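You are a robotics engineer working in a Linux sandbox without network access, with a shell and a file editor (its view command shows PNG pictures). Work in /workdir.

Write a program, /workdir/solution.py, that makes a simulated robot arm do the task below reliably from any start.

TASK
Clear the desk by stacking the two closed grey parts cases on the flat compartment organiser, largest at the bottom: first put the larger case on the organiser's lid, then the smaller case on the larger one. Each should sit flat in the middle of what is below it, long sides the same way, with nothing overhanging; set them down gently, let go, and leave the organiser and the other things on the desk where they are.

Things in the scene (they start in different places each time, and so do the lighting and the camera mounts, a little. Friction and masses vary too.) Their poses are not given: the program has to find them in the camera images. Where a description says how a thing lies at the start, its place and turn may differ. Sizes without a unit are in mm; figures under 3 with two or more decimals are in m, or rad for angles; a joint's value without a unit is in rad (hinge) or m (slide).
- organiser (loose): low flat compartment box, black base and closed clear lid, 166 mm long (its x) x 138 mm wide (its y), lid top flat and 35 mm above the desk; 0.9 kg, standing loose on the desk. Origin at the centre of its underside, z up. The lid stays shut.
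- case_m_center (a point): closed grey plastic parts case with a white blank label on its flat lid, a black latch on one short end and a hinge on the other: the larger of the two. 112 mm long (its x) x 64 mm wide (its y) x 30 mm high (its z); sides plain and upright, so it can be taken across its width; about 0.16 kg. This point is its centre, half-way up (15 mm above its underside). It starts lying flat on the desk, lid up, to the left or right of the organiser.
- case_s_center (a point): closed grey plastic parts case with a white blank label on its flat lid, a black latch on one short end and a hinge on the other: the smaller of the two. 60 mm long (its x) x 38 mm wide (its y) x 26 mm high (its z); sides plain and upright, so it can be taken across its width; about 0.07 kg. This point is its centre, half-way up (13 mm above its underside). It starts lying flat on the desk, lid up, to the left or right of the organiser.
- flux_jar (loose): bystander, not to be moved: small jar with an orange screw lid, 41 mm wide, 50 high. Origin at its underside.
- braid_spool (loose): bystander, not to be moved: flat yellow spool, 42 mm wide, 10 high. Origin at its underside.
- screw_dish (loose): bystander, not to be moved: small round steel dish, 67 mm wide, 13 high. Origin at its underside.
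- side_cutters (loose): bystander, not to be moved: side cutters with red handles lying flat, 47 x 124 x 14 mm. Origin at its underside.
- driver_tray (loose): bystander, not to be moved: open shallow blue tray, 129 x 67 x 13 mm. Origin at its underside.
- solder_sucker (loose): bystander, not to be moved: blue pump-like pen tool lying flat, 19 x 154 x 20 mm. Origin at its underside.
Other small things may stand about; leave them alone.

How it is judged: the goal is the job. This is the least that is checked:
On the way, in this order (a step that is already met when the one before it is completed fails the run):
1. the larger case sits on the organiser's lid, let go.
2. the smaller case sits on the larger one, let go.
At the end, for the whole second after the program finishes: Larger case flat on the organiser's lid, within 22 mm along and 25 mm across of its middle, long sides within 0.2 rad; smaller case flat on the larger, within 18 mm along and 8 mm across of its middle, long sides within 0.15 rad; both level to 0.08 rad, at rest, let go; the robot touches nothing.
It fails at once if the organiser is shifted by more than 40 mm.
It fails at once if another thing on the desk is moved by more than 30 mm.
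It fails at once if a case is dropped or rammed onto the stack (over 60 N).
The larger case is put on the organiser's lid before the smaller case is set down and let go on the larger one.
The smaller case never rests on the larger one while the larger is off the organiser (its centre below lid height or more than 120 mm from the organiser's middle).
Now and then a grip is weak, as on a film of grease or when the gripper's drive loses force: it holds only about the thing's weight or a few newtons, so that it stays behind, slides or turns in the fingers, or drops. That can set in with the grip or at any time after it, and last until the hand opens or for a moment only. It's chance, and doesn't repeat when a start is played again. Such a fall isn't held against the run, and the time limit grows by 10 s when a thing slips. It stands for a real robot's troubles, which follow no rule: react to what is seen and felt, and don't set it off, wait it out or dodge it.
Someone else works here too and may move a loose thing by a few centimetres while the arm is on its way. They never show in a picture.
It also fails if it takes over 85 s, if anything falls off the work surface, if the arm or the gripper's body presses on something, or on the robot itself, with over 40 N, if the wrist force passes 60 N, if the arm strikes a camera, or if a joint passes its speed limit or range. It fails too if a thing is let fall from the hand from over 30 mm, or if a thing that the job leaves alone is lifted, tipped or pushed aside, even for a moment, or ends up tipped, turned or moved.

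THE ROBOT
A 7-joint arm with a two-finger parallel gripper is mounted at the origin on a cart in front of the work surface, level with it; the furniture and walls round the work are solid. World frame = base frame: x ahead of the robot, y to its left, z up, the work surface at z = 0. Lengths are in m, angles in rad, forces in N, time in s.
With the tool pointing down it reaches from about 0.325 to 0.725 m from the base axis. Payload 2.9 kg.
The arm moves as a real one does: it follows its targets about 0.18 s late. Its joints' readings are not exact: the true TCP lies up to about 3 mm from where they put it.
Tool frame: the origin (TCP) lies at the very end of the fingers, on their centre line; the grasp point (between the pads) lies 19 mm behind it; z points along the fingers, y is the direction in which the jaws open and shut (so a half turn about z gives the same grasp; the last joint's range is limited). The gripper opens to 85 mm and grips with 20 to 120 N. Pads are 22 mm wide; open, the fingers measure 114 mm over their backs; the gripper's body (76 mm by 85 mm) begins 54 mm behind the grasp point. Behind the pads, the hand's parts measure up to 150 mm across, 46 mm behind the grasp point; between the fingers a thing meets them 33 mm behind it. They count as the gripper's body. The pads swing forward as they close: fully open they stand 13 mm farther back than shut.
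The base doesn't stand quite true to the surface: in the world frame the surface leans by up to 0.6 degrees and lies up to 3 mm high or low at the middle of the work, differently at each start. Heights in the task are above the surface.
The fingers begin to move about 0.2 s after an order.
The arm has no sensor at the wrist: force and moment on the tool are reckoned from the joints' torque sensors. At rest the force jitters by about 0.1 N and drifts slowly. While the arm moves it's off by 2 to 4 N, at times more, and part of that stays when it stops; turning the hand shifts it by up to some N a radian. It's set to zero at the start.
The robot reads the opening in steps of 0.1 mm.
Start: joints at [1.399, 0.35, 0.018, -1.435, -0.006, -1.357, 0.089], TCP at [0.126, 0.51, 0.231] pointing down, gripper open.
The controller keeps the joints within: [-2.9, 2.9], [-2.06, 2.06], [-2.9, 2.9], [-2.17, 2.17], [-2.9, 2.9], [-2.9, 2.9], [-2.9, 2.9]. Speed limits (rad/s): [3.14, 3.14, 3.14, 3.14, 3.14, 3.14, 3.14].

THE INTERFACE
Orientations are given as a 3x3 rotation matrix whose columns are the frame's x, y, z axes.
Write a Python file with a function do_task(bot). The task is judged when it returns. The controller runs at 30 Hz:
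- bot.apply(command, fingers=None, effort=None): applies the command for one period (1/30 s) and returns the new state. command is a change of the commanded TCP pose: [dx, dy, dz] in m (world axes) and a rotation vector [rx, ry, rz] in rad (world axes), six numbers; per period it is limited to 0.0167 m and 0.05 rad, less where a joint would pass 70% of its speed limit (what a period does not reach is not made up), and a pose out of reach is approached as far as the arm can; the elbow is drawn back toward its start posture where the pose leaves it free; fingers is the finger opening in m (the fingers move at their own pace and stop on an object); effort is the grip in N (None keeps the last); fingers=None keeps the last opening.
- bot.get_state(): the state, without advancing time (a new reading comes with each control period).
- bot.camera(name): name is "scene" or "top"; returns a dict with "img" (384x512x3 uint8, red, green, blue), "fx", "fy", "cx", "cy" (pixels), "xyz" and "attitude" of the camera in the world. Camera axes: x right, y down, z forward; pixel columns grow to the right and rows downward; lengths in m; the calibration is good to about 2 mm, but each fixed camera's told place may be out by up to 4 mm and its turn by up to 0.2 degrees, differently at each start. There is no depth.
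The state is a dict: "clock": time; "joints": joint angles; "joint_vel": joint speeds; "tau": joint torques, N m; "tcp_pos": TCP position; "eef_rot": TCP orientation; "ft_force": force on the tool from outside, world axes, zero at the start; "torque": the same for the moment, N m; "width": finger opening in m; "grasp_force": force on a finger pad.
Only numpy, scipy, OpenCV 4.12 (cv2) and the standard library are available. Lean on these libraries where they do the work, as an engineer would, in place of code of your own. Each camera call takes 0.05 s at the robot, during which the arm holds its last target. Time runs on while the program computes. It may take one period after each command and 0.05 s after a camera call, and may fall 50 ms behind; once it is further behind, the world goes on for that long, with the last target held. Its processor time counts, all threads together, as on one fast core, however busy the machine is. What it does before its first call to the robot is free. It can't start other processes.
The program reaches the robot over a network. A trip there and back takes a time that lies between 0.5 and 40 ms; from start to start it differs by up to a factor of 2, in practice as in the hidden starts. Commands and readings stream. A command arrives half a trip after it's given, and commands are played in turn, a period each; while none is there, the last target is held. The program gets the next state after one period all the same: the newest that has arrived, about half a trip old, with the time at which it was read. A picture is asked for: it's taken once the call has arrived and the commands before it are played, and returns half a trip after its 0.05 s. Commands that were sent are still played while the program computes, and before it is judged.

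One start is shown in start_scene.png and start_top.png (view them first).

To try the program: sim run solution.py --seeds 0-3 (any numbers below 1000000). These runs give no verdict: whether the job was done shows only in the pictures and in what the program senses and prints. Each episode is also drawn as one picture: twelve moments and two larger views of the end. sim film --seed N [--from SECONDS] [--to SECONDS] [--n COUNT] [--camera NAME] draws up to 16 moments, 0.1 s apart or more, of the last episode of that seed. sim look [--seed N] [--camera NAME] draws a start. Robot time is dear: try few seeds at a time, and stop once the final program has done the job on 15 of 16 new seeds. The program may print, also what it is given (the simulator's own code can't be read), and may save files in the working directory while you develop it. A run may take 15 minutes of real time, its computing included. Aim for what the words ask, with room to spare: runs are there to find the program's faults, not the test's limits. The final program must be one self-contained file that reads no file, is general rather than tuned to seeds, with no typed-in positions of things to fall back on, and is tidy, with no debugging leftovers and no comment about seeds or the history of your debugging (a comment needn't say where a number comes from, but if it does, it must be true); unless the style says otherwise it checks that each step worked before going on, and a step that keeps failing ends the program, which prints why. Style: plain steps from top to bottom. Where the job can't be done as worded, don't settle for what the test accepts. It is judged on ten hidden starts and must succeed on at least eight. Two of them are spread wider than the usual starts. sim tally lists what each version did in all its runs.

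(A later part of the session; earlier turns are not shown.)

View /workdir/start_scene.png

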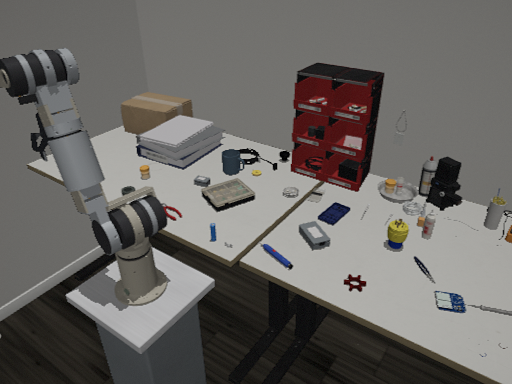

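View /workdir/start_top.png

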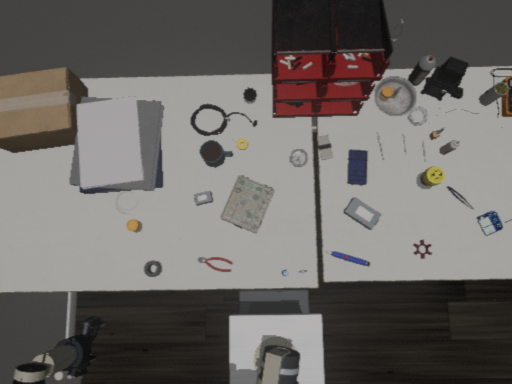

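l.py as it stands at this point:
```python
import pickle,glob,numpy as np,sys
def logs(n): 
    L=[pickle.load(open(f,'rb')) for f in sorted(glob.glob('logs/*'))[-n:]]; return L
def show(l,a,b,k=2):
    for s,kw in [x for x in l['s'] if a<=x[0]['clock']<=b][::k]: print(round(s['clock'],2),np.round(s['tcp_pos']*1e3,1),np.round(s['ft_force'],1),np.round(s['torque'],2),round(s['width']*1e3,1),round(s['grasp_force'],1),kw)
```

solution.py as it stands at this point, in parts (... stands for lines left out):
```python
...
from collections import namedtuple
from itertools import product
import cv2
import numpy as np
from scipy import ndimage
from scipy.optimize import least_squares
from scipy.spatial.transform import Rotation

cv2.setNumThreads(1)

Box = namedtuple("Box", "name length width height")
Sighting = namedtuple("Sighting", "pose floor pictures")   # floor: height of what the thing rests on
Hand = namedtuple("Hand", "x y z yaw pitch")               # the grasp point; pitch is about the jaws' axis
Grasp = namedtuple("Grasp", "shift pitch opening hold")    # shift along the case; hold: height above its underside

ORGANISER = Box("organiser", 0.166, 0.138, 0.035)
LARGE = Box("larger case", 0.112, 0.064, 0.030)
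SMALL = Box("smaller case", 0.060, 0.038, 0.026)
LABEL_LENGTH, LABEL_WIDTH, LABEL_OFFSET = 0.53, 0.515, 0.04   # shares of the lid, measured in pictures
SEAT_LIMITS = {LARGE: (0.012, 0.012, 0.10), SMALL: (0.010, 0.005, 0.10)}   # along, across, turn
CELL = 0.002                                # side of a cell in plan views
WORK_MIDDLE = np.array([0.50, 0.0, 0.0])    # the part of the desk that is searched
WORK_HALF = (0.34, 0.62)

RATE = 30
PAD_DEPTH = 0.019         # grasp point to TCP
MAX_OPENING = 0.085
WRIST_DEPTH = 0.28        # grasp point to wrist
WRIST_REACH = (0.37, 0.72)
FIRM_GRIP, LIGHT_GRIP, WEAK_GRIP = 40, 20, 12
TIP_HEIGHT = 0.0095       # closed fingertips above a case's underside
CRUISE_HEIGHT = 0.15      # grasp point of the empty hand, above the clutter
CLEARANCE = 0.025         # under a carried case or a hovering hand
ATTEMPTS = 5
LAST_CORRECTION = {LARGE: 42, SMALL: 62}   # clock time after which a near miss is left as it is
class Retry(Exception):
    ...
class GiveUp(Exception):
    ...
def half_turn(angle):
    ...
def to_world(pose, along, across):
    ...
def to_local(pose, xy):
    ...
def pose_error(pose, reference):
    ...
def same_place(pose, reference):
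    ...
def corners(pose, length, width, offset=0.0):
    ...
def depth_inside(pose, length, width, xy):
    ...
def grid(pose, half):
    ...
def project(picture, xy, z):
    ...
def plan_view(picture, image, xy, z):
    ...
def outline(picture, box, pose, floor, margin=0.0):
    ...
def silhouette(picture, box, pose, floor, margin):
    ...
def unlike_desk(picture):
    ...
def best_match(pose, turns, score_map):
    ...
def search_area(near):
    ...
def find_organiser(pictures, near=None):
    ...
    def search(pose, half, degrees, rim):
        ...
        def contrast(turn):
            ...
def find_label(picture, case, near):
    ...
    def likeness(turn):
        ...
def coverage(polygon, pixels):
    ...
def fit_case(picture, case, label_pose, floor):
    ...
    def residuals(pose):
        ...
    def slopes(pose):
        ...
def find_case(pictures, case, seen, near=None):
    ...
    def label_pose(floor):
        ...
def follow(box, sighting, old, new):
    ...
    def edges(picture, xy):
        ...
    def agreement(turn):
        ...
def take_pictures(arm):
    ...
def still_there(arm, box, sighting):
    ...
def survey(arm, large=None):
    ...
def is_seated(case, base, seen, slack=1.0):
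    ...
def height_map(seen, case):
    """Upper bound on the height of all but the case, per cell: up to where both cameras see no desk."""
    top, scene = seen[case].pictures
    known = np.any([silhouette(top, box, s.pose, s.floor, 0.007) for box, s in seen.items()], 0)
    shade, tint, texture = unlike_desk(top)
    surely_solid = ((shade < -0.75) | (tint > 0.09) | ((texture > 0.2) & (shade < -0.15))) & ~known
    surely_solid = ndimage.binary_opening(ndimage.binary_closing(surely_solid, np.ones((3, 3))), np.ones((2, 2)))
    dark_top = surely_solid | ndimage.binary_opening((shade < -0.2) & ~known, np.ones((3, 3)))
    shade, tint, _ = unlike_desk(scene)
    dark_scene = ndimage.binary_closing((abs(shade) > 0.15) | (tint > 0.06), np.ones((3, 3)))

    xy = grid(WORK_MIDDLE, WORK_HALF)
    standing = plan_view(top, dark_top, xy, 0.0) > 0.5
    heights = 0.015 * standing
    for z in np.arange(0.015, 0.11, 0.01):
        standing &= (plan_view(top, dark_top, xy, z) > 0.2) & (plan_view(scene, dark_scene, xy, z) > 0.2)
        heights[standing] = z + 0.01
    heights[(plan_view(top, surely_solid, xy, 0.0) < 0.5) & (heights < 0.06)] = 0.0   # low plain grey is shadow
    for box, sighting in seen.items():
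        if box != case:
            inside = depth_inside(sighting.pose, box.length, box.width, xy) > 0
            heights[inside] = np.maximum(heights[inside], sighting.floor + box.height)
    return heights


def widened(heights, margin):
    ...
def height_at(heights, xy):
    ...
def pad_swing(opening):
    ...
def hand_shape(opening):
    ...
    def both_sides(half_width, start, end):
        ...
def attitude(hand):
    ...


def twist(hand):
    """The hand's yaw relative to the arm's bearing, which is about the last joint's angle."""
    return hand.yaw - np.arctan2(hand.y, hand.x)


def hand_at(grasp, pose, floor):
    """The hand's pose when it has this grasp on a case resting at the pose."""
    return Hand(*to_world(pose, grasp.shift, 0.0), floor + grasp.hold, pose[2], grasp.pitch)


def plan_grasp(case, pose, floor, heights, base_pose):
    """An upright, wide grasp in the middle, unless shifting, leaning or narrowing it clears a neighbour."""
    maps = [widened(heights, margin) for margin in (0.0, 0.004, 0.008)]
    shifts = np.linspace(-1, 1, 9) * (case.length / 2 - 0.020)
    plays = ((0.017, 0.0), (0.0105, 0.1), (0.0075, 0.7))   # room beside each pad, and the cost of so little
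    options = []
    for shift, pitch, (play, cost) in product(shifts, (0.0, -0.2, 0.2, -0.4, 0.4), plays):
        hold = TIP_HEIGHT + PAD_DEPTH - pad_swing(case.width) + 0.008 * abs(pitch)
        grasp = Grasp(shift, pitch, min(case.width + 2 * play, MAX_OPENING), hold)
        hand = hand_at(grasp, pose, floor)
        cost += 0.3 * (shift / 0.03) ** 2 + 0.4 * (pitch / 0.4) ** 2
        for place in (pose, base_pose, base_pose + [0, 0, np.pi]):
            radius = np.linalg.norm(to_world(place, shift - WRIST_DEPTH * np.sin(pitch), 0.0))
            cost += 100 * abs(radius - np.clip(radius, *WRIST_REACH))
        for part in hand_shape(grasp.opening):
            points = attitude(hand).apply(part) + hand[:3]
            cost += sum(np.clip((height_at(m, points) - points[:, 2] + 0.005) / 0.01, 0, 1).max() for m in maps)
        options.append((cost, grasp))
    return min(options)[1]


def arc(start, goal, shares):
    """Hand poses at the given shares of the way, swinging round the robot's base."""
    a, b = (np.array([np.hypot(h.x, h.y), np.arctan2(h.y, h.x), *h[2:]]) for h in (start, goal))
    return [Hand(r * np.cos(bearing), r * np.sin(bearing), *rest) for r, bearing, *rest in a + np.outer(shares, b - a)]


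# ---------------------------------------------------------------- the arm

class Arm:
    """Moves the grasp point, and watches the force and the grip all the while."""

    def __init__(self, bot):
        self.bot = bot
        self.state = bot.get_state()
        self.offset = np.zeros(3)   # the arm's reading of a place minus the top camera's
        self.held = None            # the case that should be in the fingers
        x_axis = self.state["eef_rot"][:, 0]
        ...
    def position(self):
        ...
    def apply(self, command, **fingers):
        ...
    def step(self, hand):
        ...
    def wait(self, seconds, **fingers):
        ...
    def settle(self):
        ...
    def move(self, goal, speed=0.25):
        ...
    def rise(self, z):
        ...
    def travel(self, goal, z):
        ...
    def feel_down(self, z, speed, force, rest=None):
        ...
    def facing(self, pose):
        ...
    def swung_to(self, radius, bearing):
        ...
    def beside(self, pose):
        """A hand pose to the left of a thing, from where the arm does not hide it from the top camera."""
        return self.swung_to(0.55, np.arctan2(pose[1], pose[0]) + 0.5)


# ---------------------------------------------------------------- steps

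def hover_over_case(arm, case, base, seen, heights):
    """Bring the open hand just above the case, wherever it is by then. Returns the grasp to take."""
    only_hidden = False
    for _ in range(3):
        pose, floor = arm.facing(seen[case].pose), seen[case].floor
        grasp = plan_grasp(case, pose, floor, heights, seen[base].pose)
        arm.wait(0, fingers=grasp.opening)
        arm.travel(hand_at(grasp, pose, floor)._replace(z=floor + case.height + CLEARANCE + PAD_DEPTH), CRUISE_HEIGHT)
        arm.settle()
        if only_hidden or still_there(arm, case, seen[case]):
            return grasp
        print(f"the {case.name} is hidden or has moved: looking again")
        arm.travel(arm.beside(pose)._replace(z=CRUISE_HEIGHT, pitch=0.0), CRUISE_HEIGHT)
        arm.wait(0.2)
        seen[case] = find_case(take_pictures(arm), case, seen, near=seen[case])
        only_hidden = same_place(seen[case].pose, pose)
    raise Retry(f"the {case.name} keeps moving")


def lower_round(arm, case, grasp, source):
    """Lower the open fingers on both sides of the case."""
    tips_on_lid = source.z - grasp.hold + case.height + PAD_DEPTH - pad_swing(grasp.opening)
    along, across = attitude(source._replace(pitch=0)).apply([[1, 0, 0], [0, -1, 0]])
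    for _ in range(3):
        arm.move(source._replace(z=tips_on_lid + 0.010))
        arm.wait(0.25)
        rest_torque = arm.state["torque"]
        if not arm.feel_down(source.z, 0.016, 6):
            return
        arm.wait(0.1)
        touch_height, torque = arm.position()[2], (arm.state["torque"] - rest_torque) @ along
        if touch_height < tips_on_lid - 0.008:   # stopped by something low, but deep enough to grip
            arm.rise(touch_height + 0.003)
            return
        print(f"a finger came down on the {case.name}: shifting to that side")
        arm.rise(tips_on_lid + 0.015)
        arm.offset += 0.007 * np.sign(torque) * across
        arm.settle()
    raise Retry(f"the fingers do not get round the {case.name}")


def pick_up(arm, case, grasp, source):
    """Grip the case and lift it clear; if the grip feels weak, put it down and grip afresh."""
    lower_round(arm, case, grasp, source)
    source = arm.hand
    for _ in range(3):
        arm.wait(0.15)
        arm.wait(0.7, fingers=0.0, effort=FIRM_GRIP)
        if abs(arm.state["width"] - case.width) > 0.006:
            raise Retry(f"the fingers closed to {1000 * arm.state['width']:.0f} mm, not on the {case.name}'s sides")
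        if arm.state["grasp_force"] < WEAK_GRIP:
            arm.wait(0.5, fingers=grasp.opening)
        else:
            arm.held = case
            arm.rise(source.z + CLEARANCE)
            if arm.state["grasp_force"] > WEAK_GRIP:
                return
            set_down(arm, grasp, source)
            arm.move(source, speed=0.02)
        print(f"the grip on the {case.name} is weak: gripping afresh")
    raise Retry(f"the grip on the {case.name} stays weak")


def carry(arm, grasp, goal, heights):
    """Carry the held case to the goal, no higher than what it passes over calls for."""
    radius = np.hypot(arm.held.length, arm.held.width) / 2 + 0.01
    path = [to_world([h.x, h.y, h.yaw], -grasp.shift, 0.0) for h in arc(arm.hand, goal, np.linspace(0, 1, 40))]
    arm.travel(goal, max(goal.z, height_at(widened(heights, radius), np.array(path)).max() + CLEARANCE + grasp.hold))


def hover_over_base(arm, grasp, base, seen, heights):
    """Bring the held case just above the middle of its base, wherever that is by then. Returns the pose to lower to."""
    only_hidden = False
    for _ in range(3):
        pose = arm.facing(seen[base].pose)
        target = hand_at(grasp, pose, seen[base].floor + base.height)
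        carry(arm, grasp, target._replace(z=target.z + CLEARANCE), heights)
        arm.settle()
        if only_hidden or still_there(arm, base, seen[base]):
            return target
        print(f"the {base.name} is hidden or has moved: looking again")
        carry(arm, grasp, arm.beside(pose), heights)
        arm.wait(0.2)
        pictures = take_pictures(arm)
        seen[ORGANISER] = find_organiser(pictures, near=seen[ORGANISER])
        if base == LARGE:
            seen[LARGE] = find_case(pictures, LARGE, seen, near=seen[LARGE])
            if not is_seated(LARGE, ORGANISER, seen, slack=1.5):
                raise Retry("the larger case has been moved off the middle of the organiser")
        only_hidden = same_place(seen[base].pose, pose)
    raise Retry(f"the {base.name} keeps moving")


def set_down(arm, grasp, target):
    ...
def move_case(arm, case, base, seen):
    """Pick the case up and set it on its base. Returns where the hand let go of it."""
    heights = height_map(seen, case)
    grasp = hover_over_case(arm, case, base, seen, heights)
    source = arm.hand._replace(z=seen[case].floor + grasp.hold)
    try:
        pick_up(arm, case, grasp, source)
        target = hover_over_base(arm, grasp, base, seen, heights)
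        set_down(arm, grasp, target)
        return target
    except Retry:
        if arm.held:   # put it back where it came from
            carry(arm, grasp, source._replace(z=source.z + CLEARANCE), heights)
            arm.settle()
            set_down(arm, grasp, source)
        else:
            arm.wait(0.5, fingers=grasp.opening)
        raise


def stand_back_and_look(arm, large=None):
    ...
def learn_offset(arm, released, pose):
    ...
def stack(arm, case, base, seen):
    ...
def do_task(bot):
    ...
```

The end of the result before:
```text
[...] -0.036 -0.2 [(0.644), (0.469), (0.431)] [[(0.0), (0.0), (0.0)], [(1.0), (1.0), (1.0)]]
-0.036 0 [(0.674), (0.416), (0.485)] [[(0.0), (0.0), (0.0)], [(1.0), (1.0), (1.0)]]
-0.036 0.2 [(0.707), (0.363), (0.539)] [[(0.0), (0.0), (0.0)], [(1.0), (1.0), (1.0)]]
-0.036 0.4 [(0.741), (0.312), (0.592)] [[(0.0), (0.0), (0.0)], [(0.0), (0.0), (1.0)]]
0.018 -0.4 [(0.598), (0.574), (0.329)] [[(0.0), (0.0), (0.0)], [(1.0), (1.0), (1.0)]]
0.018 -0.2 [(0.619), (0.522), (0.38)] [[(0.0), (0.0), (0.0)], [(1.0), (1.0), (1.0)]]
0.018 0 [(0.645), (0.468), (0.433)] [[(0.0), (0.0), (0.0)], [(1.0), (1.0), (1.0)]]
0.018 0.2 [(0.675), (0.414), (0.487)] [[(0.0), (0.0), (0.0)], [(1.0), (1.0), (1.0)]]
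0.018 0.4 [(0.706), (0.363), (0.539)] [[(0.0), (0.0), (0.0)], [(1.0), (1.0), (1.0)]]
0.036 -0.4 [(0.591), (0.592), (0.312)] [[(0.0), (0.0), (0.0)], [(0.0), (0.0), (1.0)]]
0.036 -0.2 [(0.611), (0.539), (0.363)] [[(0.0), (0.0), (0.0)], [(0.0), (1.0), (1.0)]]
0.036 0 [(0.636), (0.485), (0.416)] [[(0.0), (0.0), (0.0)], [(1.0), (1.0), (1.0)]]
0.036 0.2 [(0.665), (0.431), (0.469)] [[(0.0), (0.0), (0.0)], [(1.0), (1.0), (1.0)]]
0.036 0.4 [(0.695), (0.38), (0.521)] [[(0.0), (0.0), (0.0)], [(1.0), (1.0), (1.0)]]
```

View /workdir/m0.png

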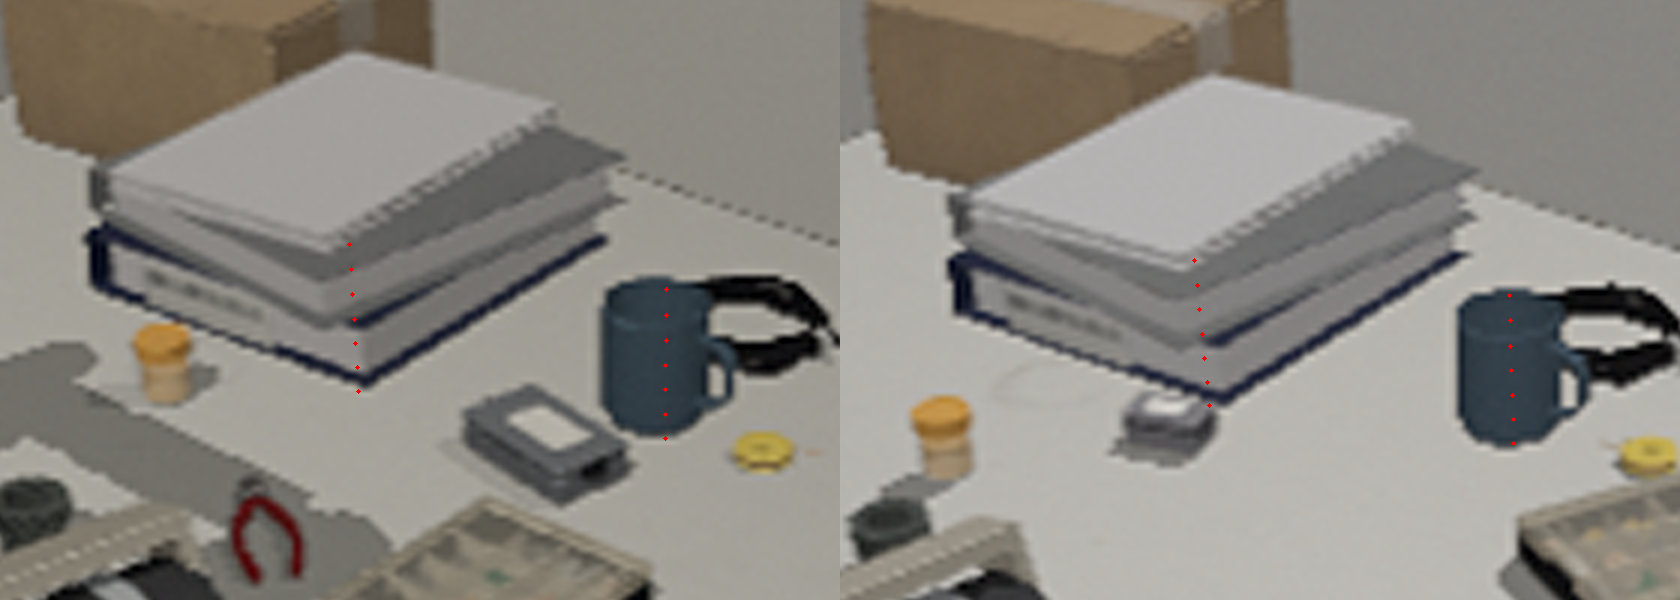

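```bash
cd /workdir; python3 - <<'E'
s=open('solution.py').read()
def rep(a,b):
    global s
    assert s.count(a)==1,(s.count(a),a); s=s.replace(a,b)
def between(a,b,new):
    global s
    i=s.index(a); j=s.index(b,i) if b else len(s); s=s[:i]+new+s[j:]
rep('WRIST_REACH = (0.37, 0.72)','WRIST_REACH = (0.345, 0.72)')
between('Grasp = namedtuple','\n\nORGANISER','''# shift: along the case; hold: grasp point above the case's underside; tight: the hand may touch a neighbour
Grasp = namedtuple("Grasp", "shift pitch opening hold tight")''')
between('    shifts = np.linspace','def arc','''    shifts = np.linspace(-1, 1, 9) * (case.length / 2 - 0.013)
    plays = ((0.017, 0.0), (0.0105, 0.1), (0.0075, 0.7))   # room beside each pad, and the cost of so little
    options = []
    for shift, pitch, (play, cost) in product(shifts, (0.0, -0.2, 0.2, -0.4, 0.4), plays):
        hold = TIP_HEIGHT + PAD_DEPTH - pad_swing(case.width) + 0.008 * abs(pitch)
        grasp = Grasp(shift, pitch, min(case.width + 2 * play, MAX_OPENING), hold, False)
        hand = hand_at(grasp, pose, floor)
        cost += 0.6 * (shift / shifts[-1]) ** 2 + 0.4 * (pitch / 0.4) ** 2
        for place in (pose, base_pose, base_pose + [0, 0, np.pi]):
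            radius = np.linalg.norm(to_world(place, shift - WRIST_DEPTH * np.sin(pitch), 0.0))
            cost += 100 * abs(radius - np.clip(radius, *WRIST_REACH))
        clash = 0.0
        for part in hand_shape(grasp.opening):
            points = attitude(hand).apply(part) + hand[:3]
            clash += sum(np.clip((height_at(m, points) - points[:, 2] + 0.005) / 0.01, 0, 1).max() for m in maps)
        options.append((cost + clash, grasp._replace(tight=clash > 0)))
    return min(options)[1]


''')
between('    for _ in range(3):\n        arm.move(source._replace(z=tips_on_lid','def pick_up','''    if not grasp.tight:
        arm.move(source._replace(z=tips_on_lid + 0.010))
    for _ in range(3):
        arm.wait(0.25)
        rest_torque = arm.state["torque"]
        if not arm.feel_down(source.z, 0.016, 6):
            return
        touch_height, side = arm.position()[2], np.sign((arm.state["torque"] - rest_torque) @ along) * across
        if touch_height < tips_on_lid - 0.008:   # stopped early, but deep enough to grip
            arm.rise(touch_height + 0.003)
            return
        on_lid = touch_height < tips_on_lid + 0.007
        print(f"the hand came down on {'the lid' if on_lid else 'a neighbour'} of the {case.name}: shifting sideways")
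        arm.rise(touch_height + 0.012)
        arm.offset += 0.007 * side if on_lid else -0.004 * side
        arm.settle()
    raise Retry(f"the fingers do not get round the {case.name}")


''')
open('solution.py','w').write(s)
E
./mkdev.sh; sim run dev.py --seeds 132,109,163,15 2>&1 | grep -v follow
```

```text
seed 132: ran (45.31 s, 5.19 s of it while the program computed)
  peaks (forces smoothed over 0.04 s; joint_speed as a share of its limit): {'wrist_N': 10.66, 'joint_speed': 0.51}
  printed:
      [0.2] survey org [0.434, 0.12, 0.009]@0 lar [0.614, 0.227, 4.514]@0 sma [0.628, -0.327, 2.729]@0 offset [0. 0. 0.]
      [0.2] plan_grasp [-0.043, 0.2, 0.085, 0.023, 1.0]
      [10.8] pick_up w 63.4 f 45
      [18.9] set_down dz 0.3
      [21.8] survey org [0.434, 0.12, 0.009]@0 lar [0.441, 0.12, 3.206]@35 sma [0.628, -0.327, 2.729]@0 offset [0. 0. 0.]
    21.8 s: the larger case is off the middle of the organiser by 6.7 mm along, -0.3 mm across, 0.056 rad
      [21.8] plan_grasp [0.0, 0.0, 0.072, 0.026, 0.0]
      [33.0] pick_up w 37.2 f 41
      [40.1] set_down dz -1.1
      [43.0] survey org [0.434, 0.122, -0.009]@0 lar [0.441, 0.12, 3.206]@35 sma [0.434, 0.116, 0.061]@65 offset [-0.   0.3  0. ]
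    43.0 s: the smaller case is off the middle of the larger case by 6.9 mm along, 2.8 mm across, -0.004 rad
    done: both cases are stacked
seed 109: ran (45.38 s, 5.17 s of it while the program computed)
  peaks (forces smoothed over 0.04 s; joint_speed as a share of its limit): {'wrist_N': 8.88, 'joint_speed': 0.39}
  printed:
      [0.2] survey org [0.418, 0.078, -0.044]@0 lar [0.615, 0.212, 1.854]@0 sma [0.426, -0.394, 2.832]@0 offset [0. 0. 0.]
      [0.2] plan_grasp [0.032, 0.0, 0.085, 0.021, 0.0]
      [9.6] pick_up w 63.1 f 47
      [18.3] set_down dz 1.8
      [21.5] survey org [0.418, 0.078, -0.044]@0 lar [0.422, 0.071, -0.003]@35 sma [0.426, -0.394, 2.831]@0 offset [0. 0. 0.]
    21.5 s: the larger case is off the middle of the organiser by 4.2 mm along, -6.7 mm across, 0.040 rad
      [21.5] plan_grasp [0.0, 0.0, 0.072, 0.026, 0.0]
      [32.7] pick_up w 37.3 f 41
      [40.1] set_down dz -4.4
      [43.1] survey org [0.418, 0.078, -0.044]@0 lar [0.422, 0.071, -0.003]@35 sma [0.421, 0.074, 3.101]@65 offset [0.3 6.7 0. ]
    43.1 s: the smaller case is off the middle of the larger case by -1.0 mm along, 3.2 mm across, -0.037 rad
    done: both cases are stacked
seed 163: stopped at 26.27 s: the force at the wrist passed 60 N (26.27 s, 3.67 s of it while the program computed)
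  peaks (forces smoothed over 0.04 s; joint_speed as a share of its limit): {'wrist_N': 60.03, 'joint_speed': 0.53}
  printed:
      [0.2] survey org [0.618, -0.003, 2.731]@0 lar [0.577, -0.252, 3.155]@0 sma [0.552, 0.399, 1.88]@0 offset [0. 0. 0.]
      [0.2] plan_grasp [0.0, 0.0, 0.085, 0.021, 0.0]
      [11.0] pick_up w 63.1 f 47
      [18.1] set_down dz -0.4
      [22.0] survey org [0.62, -0.004, 2.731]@0 lar [0.619, -0.001, 2.726]@35 sma [0.552, 0.399, 1.88]@0 offset [0. 0. 0.]
    22.0 s: the larger case is off the middle of the organiser by 2.2 mm along, -2.5 mm across, -0.005 rad
      [22.0] plan_grasp [-0.004, 0.0, 0.059, 0.026, 1.0]
seed 15: ran (45.46 s, 4.84 s of it while the program computed)
  peaks (forces smoothed over 0.04 s; joint_speed as a share of its limit): {'wrist_N': 15.26, 'joint_speed': 0.39}
  printed:
      [0.2] survey org [0.596, 0.016, 1.876]@0 lar [0.477, 0.189, 4.783]@0 sma [0.597, -0.304, 4.762]@0 offset [0. 0. 0.]
      [0.2] plan_grasp [0.0, 0.0, 0.085, 0.021, 0.0]
      [9.2] pick_up w 63.1 f 48
      [15.7] set_down dz -1.6
      [19.4] survey org [0.596, 0.016, 1.876]@0 lar [0.596, 0.015, 5.015]@35 sma [0.597, -0.304, 4.762]@0 offset [0. 0. 0.]
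    19.4 s: the larger case is off the middle of the organiser by -1.5 mm along, 0.3 mm across, -0.003 rad
      [19.4] plan_grasp [-0.013, 0.4, 0.053, 0.029, 1.0]
      [33.9] pick_up w 36.6 f 40
      [39.8] set_down dz 3.7
      [43.3] survey org [0.596, 0.016, 1.876]@0 lar [0.596, 0.015, 5.015]@35 sma [0.596, 0.014, 5.02]@65 offset [0.2 0.1 0. ]
    43.3 s: the smaller case is off the middle of the larger case by 0.2 mm along, -0.1 mm across, 0.005 rad
    done: both cases are stacked
seed 15 drawn, picture: /workdir/pics/film_41_15.png
seed 109 drawn, picture: /workdir/pics/film_41_109.png
seed 132 drawn, picture: /workdir/pics/film_41_132.png
seed 163 drawn, picture: /workdir/pics/film_41_163.png
4 run
```

```bash
cd /workdir; sim film --seed 163 --from 24.5 --to 26.3 --n 4; python3 -c "
from l import *
for l in logs(4):
    if l['s'][-1][0]['clock']<30: show(l,25.3,27,1)
"
```

View /workdir/pics/film_41_163.png

```text
picture: /workdir/pics/part_0_163.png
25.3 [522.  414.6 138.4] [-2.3 -0.1  1.6] [ 0.17 -0.04  0.55] 59.0 0.0 {}
25.33 [527.8 411.1 136.8] [-2.1  1.9  2. ] [0.32 0.08 0.33] 59.0 0.0 {}
25.37 [533.  407.8 135.4] [-1.5  1.9  2.2] [0.37 0.12 0.18] 59.0 0.0 {}
25.4 [537.9 404.5 134.2] [-1.7  1.9  2.7] [0.43 0.16 0.21] 59.0 0.0 {}
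25.43 [542.2 401.4 133.2] [-1.5  1.9  2.4] [0.34 0.11 0.21] 59.0 0.0 {}
25.47 [545.7 398.9 132.4] [-0.8  2.2  2.1] [0.28 0.1  0.03] 59.0 0.0 {}
25.5 [548.4 397.2 131.7] [-0.1  1.8  2.3] [ 0.3   0.12 -0.03] 59.0 0.0 {}
25.53 [550.3 396.1 131.2] [-0.6  1.9  1.4] [0.21 0.08 0.05] 59.0 0.0 {}
25.57 [551.6 395.4 130.8] [-0.5  1.3  1.4] [0.21 0.09 0.02] 59.0 0.0 {}
25.6 [552.5 394.9 130.6] [-0.6  1.2  1.8] [0.27 0.12 0.02] 59.0 0.0 {}
25.63 [553.1 394.7 130.5] [-0.8  1.6  1.7] [0.28 0.13 0.02] 59.0 0.0 {}
25.67 [553.6 394.5 130.4] [-0.6  1.6  2. ] [0.29 0.14 0.01] 59.0 0.0 {}
25.7 [554.1 394.1 130.3] [-1.2  2.2  2.1] [0.28 0.13 0.03] 59.0 0.0 {}
25.73 [554.4 393.6 130. ] [-1.1  2.5  2.2] [0.28 0.13 0.02] 59.0 0.0 {}
25.77 [554.6 393.  129.3] [-1.2  2.6  2.3] [ 0.29  0.16 -0.05] 59.0 0.0 {}
25.8 [554.8 392.5 128.4] [-0.5  3.   2.4] [ 0.32  0.19 -0.16] 59.0 0.0 {}
25.83 [555.3 392.4 127.3] [-1.3  1.3  2.7] [ 0.25  0.27 -0.15] 59.0 0.0 {}
25.87 [556.3 393.3 125.6] [0.1 2.3 3.4] [ 0.36  0.17 -0.13] 59.0 0.0 {}
25.9 [556.9 394.1 122.6] [0.1 2.4 3.1] [ 0.28  0.12 -0.15] 59.0 0.0 {}
25.93 [556.8 394.6 118.4] [0.2 1.9 2.8] [ 0.31  0.14 -0.13] 59.0 0.0 {}
25.97 [556.2 394.8 113.3] [-0.2  1.9  2.4] [ 0.3   0.16 -0.09] 59.0 0.0 {}
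26.0 [555.7 395.1 107.8] [-0.8  0.3  1.1] [0.14 0.08 0.12] 59.0 0.0 {}
26.03 [555.3 395.4 102. ] [-1.5  0.7  1.4] [0.21 0.1  0.16] 59.0 0.0 {}
26.07 [555.  395.7  96.2] [-1.3  1.3  1.7] [0.24 0.12 0.1 ] 59.0 0.0 {}
26.1 [554.6 396.2  90.3] [-1.   0.8  2.5] [0.37 0.19 0.1 ] 59.0 0.0 {}
26.13 [554.6 396.7  85.1] [-5.9 -0.3 36.4] [0.84 0.06 0.1 ] 59.0 22.3 {}
26.17 [555.1 396.7  84.5] [-13.4  -5.5  37.8] [-0.07  1.31  0.19] 59.0 17.1 {}
26.2 [555.6 396.8  83.9] [-21.  -10.   53.6] [-0.64  2.29  0.18] 59.0 25.7 {}
26.23 [555.5 397.3  83.6] [-23.7 -12.7  56.5] [-2.13  2.17 -0.3 ] 59.0 28.2 {}
```

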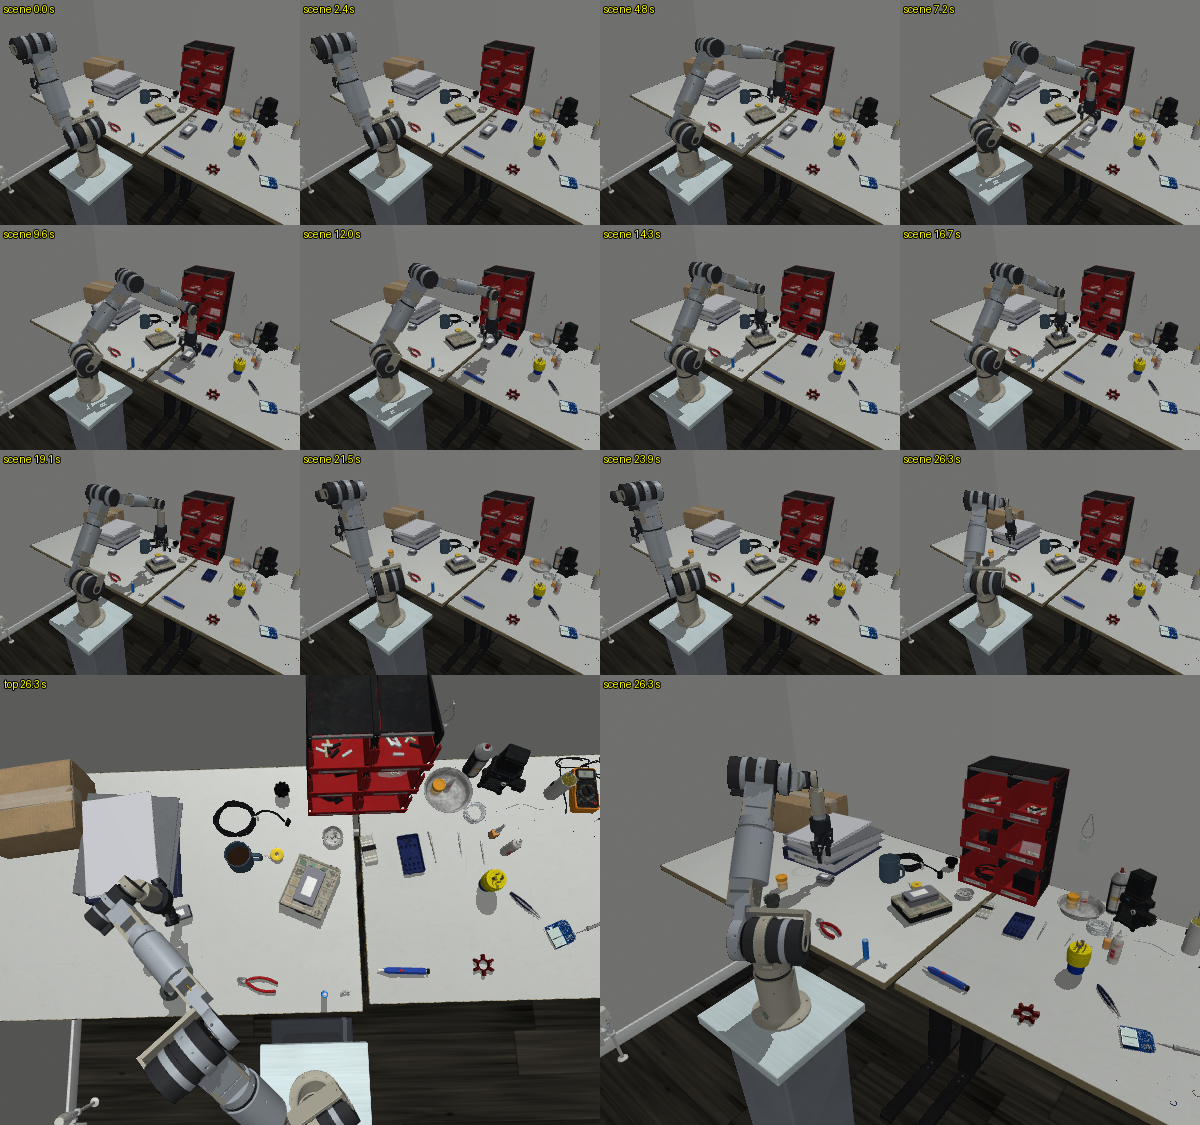

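```bash
cd /workdir; python3 - <<'E'
s=open('solution.py').read()
def rep(a,b):
    global s
    assert s.count(a)==1,(s.count(a),a); s=s.replace(a,b)
def between(a,b,new):
    global s
    i=s.index(a); j=s.index(b,i) if b else len(s); s=s[:i]+new+s[j:]
between('# shift: along the case','\n\nORGANISER','''Grasp = namedtuple("Grasp", [
    "box",       # the case, its width being what the jaws span
    "turn",      # from the case's yaw to the hand's
    "shift",     # of the grasp point from the middle, along the pads
    "pitch",
    "opening",
    "hold",      # height of the grasp point above the case's underside
    "risk",      # how far above the grasp the hand might first touch a neighbour
])''')
rep("np.arange(0.015, 0.11, 0.01)","np.arange(0.015, 0.12, 0.01)")
between('def hand_at','def arc','''def hand_at(grasp, pose, floor):
    """The hand's pose when it has this grasp on its box, which rests at the pose."""
    return Hand(*to_world(pose, grasp.shift, 0.0), floor + grasp.hold, pose[2], grasp.pitch)


def rate_grasps(box, turn, pose, floor, heights, base_pose):
    """Grasps across a box with their costs: best upright, wide open, in the middle and clear of neighbours."""
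    maps = [widened(heights, margin) for margin in (0.0, 0.004, 0.008)]
    shifts = np.linspace(-1, 1, 9) * (box.length / 2 - 0.013)
    plays = ((0.017, 0.0), (0.0105, 0.1), (0.0075, 0.7))   # room beside each pad, and the cost of so little
    shapes = {play: hand_shape(min(box.width + 2 * play, MAX_OPENING)) for play, _ in plays}
    for shift, pitch, (play, cost) in product(shifts, (0.0, -0.2, 0.2, -0.4, 0.4), plays):
        hold = TIP_HEIGHT + PAD_DEPTH - pad_swing(box.width) + 0.008 * abs(pitch)
        grasp = Grasp(box, turn, shift, pitch, min(box.width + 2 * play, MAX_OPENING), hold, 0.0)
        cost += 0.6 * (shift / shifts[-1]) ** 2 + 0.4 * (pitch / 0.4) ** 2
        for place in (pose, base_pose + [0, 0, turn], base_pose + [0, 0, turn + np.pi]):
            radius = np.linalg.norm(to_world(place, shift - WRIST_DEPTH * np.sin(pitch), 0.0))
            cost += 100 * abs(radius - np.clip(radius, *WRIST_REACH))
        hand = hand_at(grasp, pose, floor)
        parts = [attitude(hand).apply(part) + hand[:3] for part in shapes[play]]
        overlaps = np.array([np.max(height_at(m, points) - points[:, 2]) + 0.005 for m in maps for points in parts])
        yield cost + np.clip(overlaps / 0.01, 0, 1).sum(), grasp._replace(risk=max(overlaps.max(), 0.0))


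def plan_grasp(arm, case, base, seen, heights):
    """The best grasp across the case's width or, if that is hemmed in and the jaws span it, across its length."""
    ways = [(case, 0.0, 0.0)]
    if case.length < MAX_OPENING - 0.02:
        ways.append((case._replace(length=case.width, width=case.length), np.pi / 2, 1.8))
    options = []
    for box, turn, penalty in ways:
        pose, floor = arm.facing(seen[case].pose + [0, 0, turn]), seen[case].floor
        options += [(cost + penalty, grasp, hand_at(grasp, pose, floor))
                    for cost, grasp in rate_grasps(box, turn, pose, floor, heights, seen[base].pose)]
    return min(options)[1:]


''')
between('def hover_over_case','def carry','''def hover_over_case(arm, case, base, seen, heights):
    """Bring the open hand just above the case, wherever it is by then. Returns the grasp and its hand pose."""
    only_hidden = False
    for _ in range(3):
        grasp, source = plan_grasp(arm, case, base, seen, heights)
        above = max(case.height + CLEARANCE + PAD_DEPTH - grasp.hold, grasp.risk + 0.005)
        arm.wait(0, fingers=grasp.opening)
        arm.travel(source._replace(z=source.z + above), CRUISE_HEIGHT)
        arm.settle()
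        if only_hidden or still_there(arm, case, seen[case]):
            return grasp, source
        print(f"the {case.name} is hidden or has moved: looking again")
        before = seen[case]
        arm.travel(arm.beside(before.pose)._replace(z=CRUISE_HEIGHT, pitch=0.0), CRUISE_HEIGHT)
        arm.wait(0.2)
        seen[case] = find_case(take_pictures(arm), case, seen, near=before)
        only_hidden = same_place(seen[case].pose, before.pose)
    raise Retry(f"the {case.name} keeps moving")


def lower_round(arm, grasp, source):
    """Lower the open fingers on both sides of the case, by feel wherever they might touch something."""
    name = grasp.box.name
    tips_on_lid = source.z - grasp.hold + grasp.box.height + PAD_DEPTH - pad_swing(grasp.opening)
    along, across = attitude(source._replace(pitch=0)).apply([[1, 0, 0], [0, -1, 0]])
    arm.move(source._replace(z=max(tips_on_lid + 0.010, source.z + grasp.risk + 0.005)))
    for _ in range(3):
        arm.wait(0.25)
        rest_torque = arm.state["torque"]
        if not arm.feel_down(source.z, 0.016, 6):
            return
        touch_height, side = arm.position()[2], np.sign((arm.state["torque"] - rest_torque) @ along) * across
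        if touch_height < tips_on_lid - 0.008:   # stopped early, but deep enough to grip
            arm.rise(touch_height + 0.003)
            return
        on_lid = touch_height < tips_on_lid + 0.007
        print(f"the hand came down on {'the lid' if on_lid else 'a neighbour'} of the {name}: shifting sideways")
        arm.rise(touch_height + 0.012)
        arm.offset += 0.007 * side if on_lid else -0.004 * side
        arm.settle()
    raise Retry(f"the fingers do not get round the {name}")


def pick_up(arm, grasp, source):
    """Grip the case and lift it clear; if the grip feels weak, put it down and grip afresh."""
    name = grasp.box.name
    lower_round(arm, grasp, source)
    source = arm.hand
    for _ in range(3):
        arm.wait(0.15)
        arm.wait(0.7, fingers=0.0, effort=FIRM_GRIP)
        if abs(arm.state["width"] - grasp.box.width) > 0.007:
            raise Retry(f"the fingers closed to {1000 * arm.state['width']:.0f} mm, not on the {name}'s sides")
        if arm.state["grasp_force"] < WEAK_GRIP:
            arm.wait(0.5, fingers=grasp.opening)
        else:
            arm.held = grasp.box
            arm.rise(source.z + CLEARANCE)
            if arm.state["grasp_force"] > WEAK_GRIP:
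                return
            set_down(arm, grasp, source)
            arm.move(source, speed=0.02)
        print(f"the grip on the {name} is weak: gripping afresh")
    raise Retry(f"the grip on the {name} stays weak")


''')
rep('''        pose = arm.facing(seen[base].pose)
        target = hand_at(grasp, pose, seen[base].floor + base.height)
''','''        pose = seen[base].pose
        target = hand_at(grasp, arm.facing(pose + [0, 0, grasp.turn]), seen[base].floor + base.height)
''')
rep('''    grasp = hover_over_case(arm, case, base, seen, heights)
    source = arm.hand._replace(z=seen[case].floor + grasp.hold)
''','''    grasp, source = hover_over_case(arm, case, base, seen, heights)
''')
rep("pick_up(arm, case, grasp, source)","pick_up(arm, grasp, source)")
open('solution.py','w').write(s)
m=open('mkdev.sh').read()
m=m.replace("np.round(r, 3).tolist())","np.round(r[0][1:], 3).tolist())")
open('mkdev.sh','w').write(m)
E
./mkdev.sh; sim run dev.py --seeds 163,15,48,11 2>&1
```

```text
seed 163: ran (61.79 s, 6.39 s of it while the program computed)
  peaks (forces smoothed over 0.04 s; joint_speed as a share of its limit): {'wrist_N': 9.0, 'joint_speed': 0.51}
  printed:
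      [0.2] survey org [0.618, -0.003, 2.731]@0 lar [0.577, -0.252, 3.155]@0 sma [0.552, 0.399, 1.88]@0 offset [0. 0. 0.]
      [0.2] plan_grasp [0.0, 0.0, 0.0, 0.085, 0.021, 0.0]
      [7.1] follow larger case 0.41 [-60.0, -60.0, -100.0]
      [7.1] follow larger case 0.98 [-0.0, 0.0, 0.0]
      [11.0] pick_up w 63.1 f 47
      [14.5] follow organiser 0.36 [0.0, -0.0, 0.0]
      [14.5] follow organiser 0.77 [0.0, -0.0, 0.0]
      [18.1] set_down dz -0.4
      [22.0] survey org [0.618, -0.003, 2.731]@0 lar [0.619, -0.001, 2.726]@35 sma [0.552, 0.399, 1.88]@0 offset [0. 0. 0.]
    22.0 s: the larger case is off the middle of the organiser by 0.2 mm along, -2.5 mm across, -0.005 rad
      [22.0] plan_grasp [1.571, 0.0, 0.0, 0.085, 0.022, 0.0]
      [26.9] follow smaller case 0.70 [0.0, -0.0, 0.0]
      [26.9] follow smaller case 1.04 [0.0, -0.0, 0.0]
      [30.5] pick_up w 59.0 f 46
      [33.6] follow larger case 0.39 [26.0, 48.0, -100.0]
      [33.6] follow larger case 0.81 [0.0, -0.0, 0.0]
      [37.1] set_down dz -0.2
      [40.9] follow larger case 0.73 [0.0, -0.0, 0.0]
      [40.9] survey org [0.62, -0.004, 2.731]@0 lar [0.619, -0.001, 2.726]@35 sma [0.621, -0.008, 2.733]@65 offset [-1.  -2.3  0. ]
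    40.9 s: the smaller case is off the middle of the larger case by -5.3 mm along, 5.8 mm across, 0.007 rad
      [40.9] plan_grasp [0.0, 0.0, 0.0, 0.072, 0.026, 0.0]
      [47.4] follow smaller case 0.44 [0.0, 2.0, -50.0]
      [47.4] follow smaller case 1.02 [0.0, -0.0, 0.0]
      [51.0] pick_up w 37.1 f 41
      [52.1] follow larger case 0.39 [46.0, 48.0, -100.0]
      [52.1] follow larger case 0.56 [0.0, -0.0, 0.0]
      [55.7] set_down dz -0.9
      [59.5] follow larger case 0.77 [2.0, -2.0, 0.0]
      [59.5] survey org [0.62, -0.004, 2.731]@0 lar [0.618, 0.002, 2.726]@35 sma [0.619, -0.003, 2.72]@65 offset [-1.  -2.3  0. ]
    59.5 s: the smaller case is off the middle of the larger case by -3.1 mm along, 3.5 mm across, -0.006 rad
    done: both cases are stacked
seed 15: ran (42.03 s, 4.67 s of it while the program computed)
  peaks (forces smoothed over 0.04 s; joint_speed as a share of its limit): {'wrist_N': 9.33, 'joint_speed': 0.39}
  printed:
      [0.2] survey org [0.596, 0.016, 1.876]@0 lar [0.477, 0.189, 4.783]@0 sma [0.597, -0.304, 4.762]@0 offset [0. 0. 0.]
      [0.2] plan_grasp [0.0, 0.0, 0.0, 0.085, 0.021, 0.0]
      [5.2] follow larger case 0.55 [0.0, 0.0, 0.0]
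      [5.2] follow larger case 0.92 [0.0, 0.0, 0.0]
      [9.1] pick_up w 63.1 f 48
      [11.7] follow organiser 0.35 [0.0, -0.0, 0.0]
      [11.7] follow organiser 0.76 [0.0, -0.0, 0.0]
      [15.5] set_down dz -1.6
      [19.3] survey org [0.596, 0.016, 1.876]@0 lar [0.596, 0.014, 5.014]@35 sma [0.597, -0.304, 4.761]@0 offset [0. 0. 0.]
    19.3 s: the larger case is off the middle of the organiser by -1.5 mm along, 0.3 mm across, -0.004 rad
      [19.3] plan_grasp [1.571, 0.0, 0.0, 0.085, 0.022, 0.0]
      [26.9] follow smaller case 0.35 [-20.0, -4.0, -350.0]
      [26.9] follow smaller case 0.93 [0.0, 0.0, 0.0]
      [30.5] pick_up w 58.8 f 46
      [33.4] follow larger case 0.31 [-58.0, 60.0, -300.0]
      [33.4] follow larger case 0.83 [0.0, 0.0, 0.0]
      [36.2] set_down dz 4.8
      [39.8] follow larger case 0.80 [0.0, 0.0, 0.0]
      [39.8] survey org [0.596, 0.016, 1.876]@0 lar [0.596, 0.014, 5.014]@35 sma [0.596, 0.018, 5.019]@65 offset [0.3 0.1 0. ]
    39.8 s: the smaller case is off the middle of the larger case by -3.0 mm along, 0.8 mm across, 0.005 rad
    done: both cases are stacked
seed 48: ran (53.13 s, 5.32 s of it while the program computed)
  peaks (forces smoothed over 0.04 s; joint_speed as a share of its limit): {'wrist_N': 9.86, 'joint_speed': 0.49}; upsets: ['case_m was moved 16 mm at 3.8 s']
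  printed:
      [0.2] survey org [0.598, 0.036, 0.157]@0 lar [0.634, 0.239, 5.663]@0 sma [0.566, -0.428, 1.379]@0 offset [0. 0. 0.]
      [0.2] plan_grasp [0.0, 0.0, 0.0, 0.085, 0.021, 0.0]
      [6.2] follow larger case 0.33 [-44.0, -38.0, -50.0]
      [6.2] follow larger case 0.79 [4.0, 14.0, 0.0]
    the larger case is hidden or has moved: looking again
      [9.0] plan_grasp [0.0, 0.0, 0.0, 0.085, 0.021, 0.0]
      [12.3] follow larger case 0.51 [2.0, 0.0, 0.0]
      [12.3] follow larger case 0.87 [0.0, 0.0, 0.0]
      [16.2] pick_up w 63.0 f 47
      [20.1] follow organiser 0.24 [42.0, 18.0, -50.0]
      [20.1] follow organiser 0.79 [0.0, 0.0, 0.0]
      [23.4] set_down dz 5.5
      [27.1] survey org [0.598, 0.036, 0.157]@0 lar [0.607, 0.035, 3.307]@35 sma [0.566, -0.428, 1.379]@0 offset [0. 0. 0.]
    27.1 s: the larger case is off the middle of the organiser by 8.5 mm along, -2.3 mm across, 0.009 rad
      [27.1] plan_grasp [0.0, 0.0, 0.0, 0.072, 0.026, 0.0]
      [34.8] follow smaller case 0.43 [2.0, 2.0, -100.0]
      [34.8] follow smaller case 0.82 [0.0, 0.0, 0.0]
      [38.3] pick_up w 37.1 f 42
      [43.1] follow larger case 0.37 [-56.0, -32.0, 0.0]
      [43.1] follow larger case 0.71 [-0.0, 0.0, 0.0]
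      [47.2] set_down dz -3.2
      [50.8] follow larger case 0.61 [-0.0, 0.0, 0.0]
      [50.8] survey org [0.598, 0.036, 0.157]@0 lar [0.607, 0.035, 3.307]@35 sma [0.608, 0.035, 3.334]@65 offset [-0.4  2.3  0. ]
    50.8 s: the smaller case is off the middle of the larger case by -1.3 mm along, 0.4 mm across, 0.027 rad
    done: both cases are stacked
seed 11: ran (45.75 s, 4.88 s of it while the program computed)
  peaks (forces smoothed over 0.04 s; joint_speed as a share of its limit): {'wrist_N': 13.12, 'joint_speed': 0.37}
  printed:
      [0.2] survey org [0.454, 0.048, 0.009]@0 lar [0.338, 0.272, 6.051]@0 sma [0.446, -0.225, 3.474]@0 offset [0. 0. 0.]
      [0.2] plan_grasp [0.0, -0.011, 0.0, 0.085, 0.021, 0.075]
      [5.5] follow larger case 0.61 [0.0, 0.0, 0.0]
      [5.5] follow larger case 0.52 [0.0, 2.0, -100.0]
      [12.3] pick_up w 63.0 f 48
      [16.1] follow organiser 0.36 [0.0, 0.0, 0.0]
      [16.1] follow organiser 0.69 [0.0, 0.0, 0.0]
      [19.6] set_down dz 1.3
      [22.9] survey org [0.454, 0.048, 0.009]@0 lar [0.453, 0.046, 0.025]@35 sma [0.446, -0.225, 3.472]@0 offset [0. 0. 0.]
    22.9 s: the larger case is off the middle of the organiser by -0.6 mm along, -1.6 mm across, 0.016 rad
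      [22.9] plan_grasp [0.0, 0.0, -0.2, 0.059, 0.028, 0.0]
      [29.4] follow smaller case 0.45 [-16.0, 32.0, -400.0]
      [29.4] follow smaller case 1.01 [-0.0, 0.0, 0.0]
      [32.9] pick_up w 37.0 f 42
      [36.6] follow larger case 0.54 [60.0, 0.0, 150.0]
      [36.6] follow larger case 0.75 [0.0, 0.0, 0.0]
      [40.3] set_down dz -1.1
      [43.5] follow larger case 0.82 [0.0, 0.0, 0.0]
      [43.5] survey org [0.454, 0.048, 0.026]@0 lar [0.453, 0.046, 0.025]@35 sma [0.452, 0.049, 3.164]@65 offset [-0.   1.6  0. ]
    43.5 s: the smaller case is off the middle of the larger case by -0.9 mm along, 2.7 mm across, -0.002 rad
    done: both cases are stacked
seed 11 drawn, picture: /workdir/pics/film_45_11.png
seed 15 drawn, picture: /workdir/pics/film_45_15.png
seed 48 drawn, picture: /workdir/pics/film_45_48.png
seed 163 drawn, picture: /workdir/pics/film_45_163.png
4 run
```

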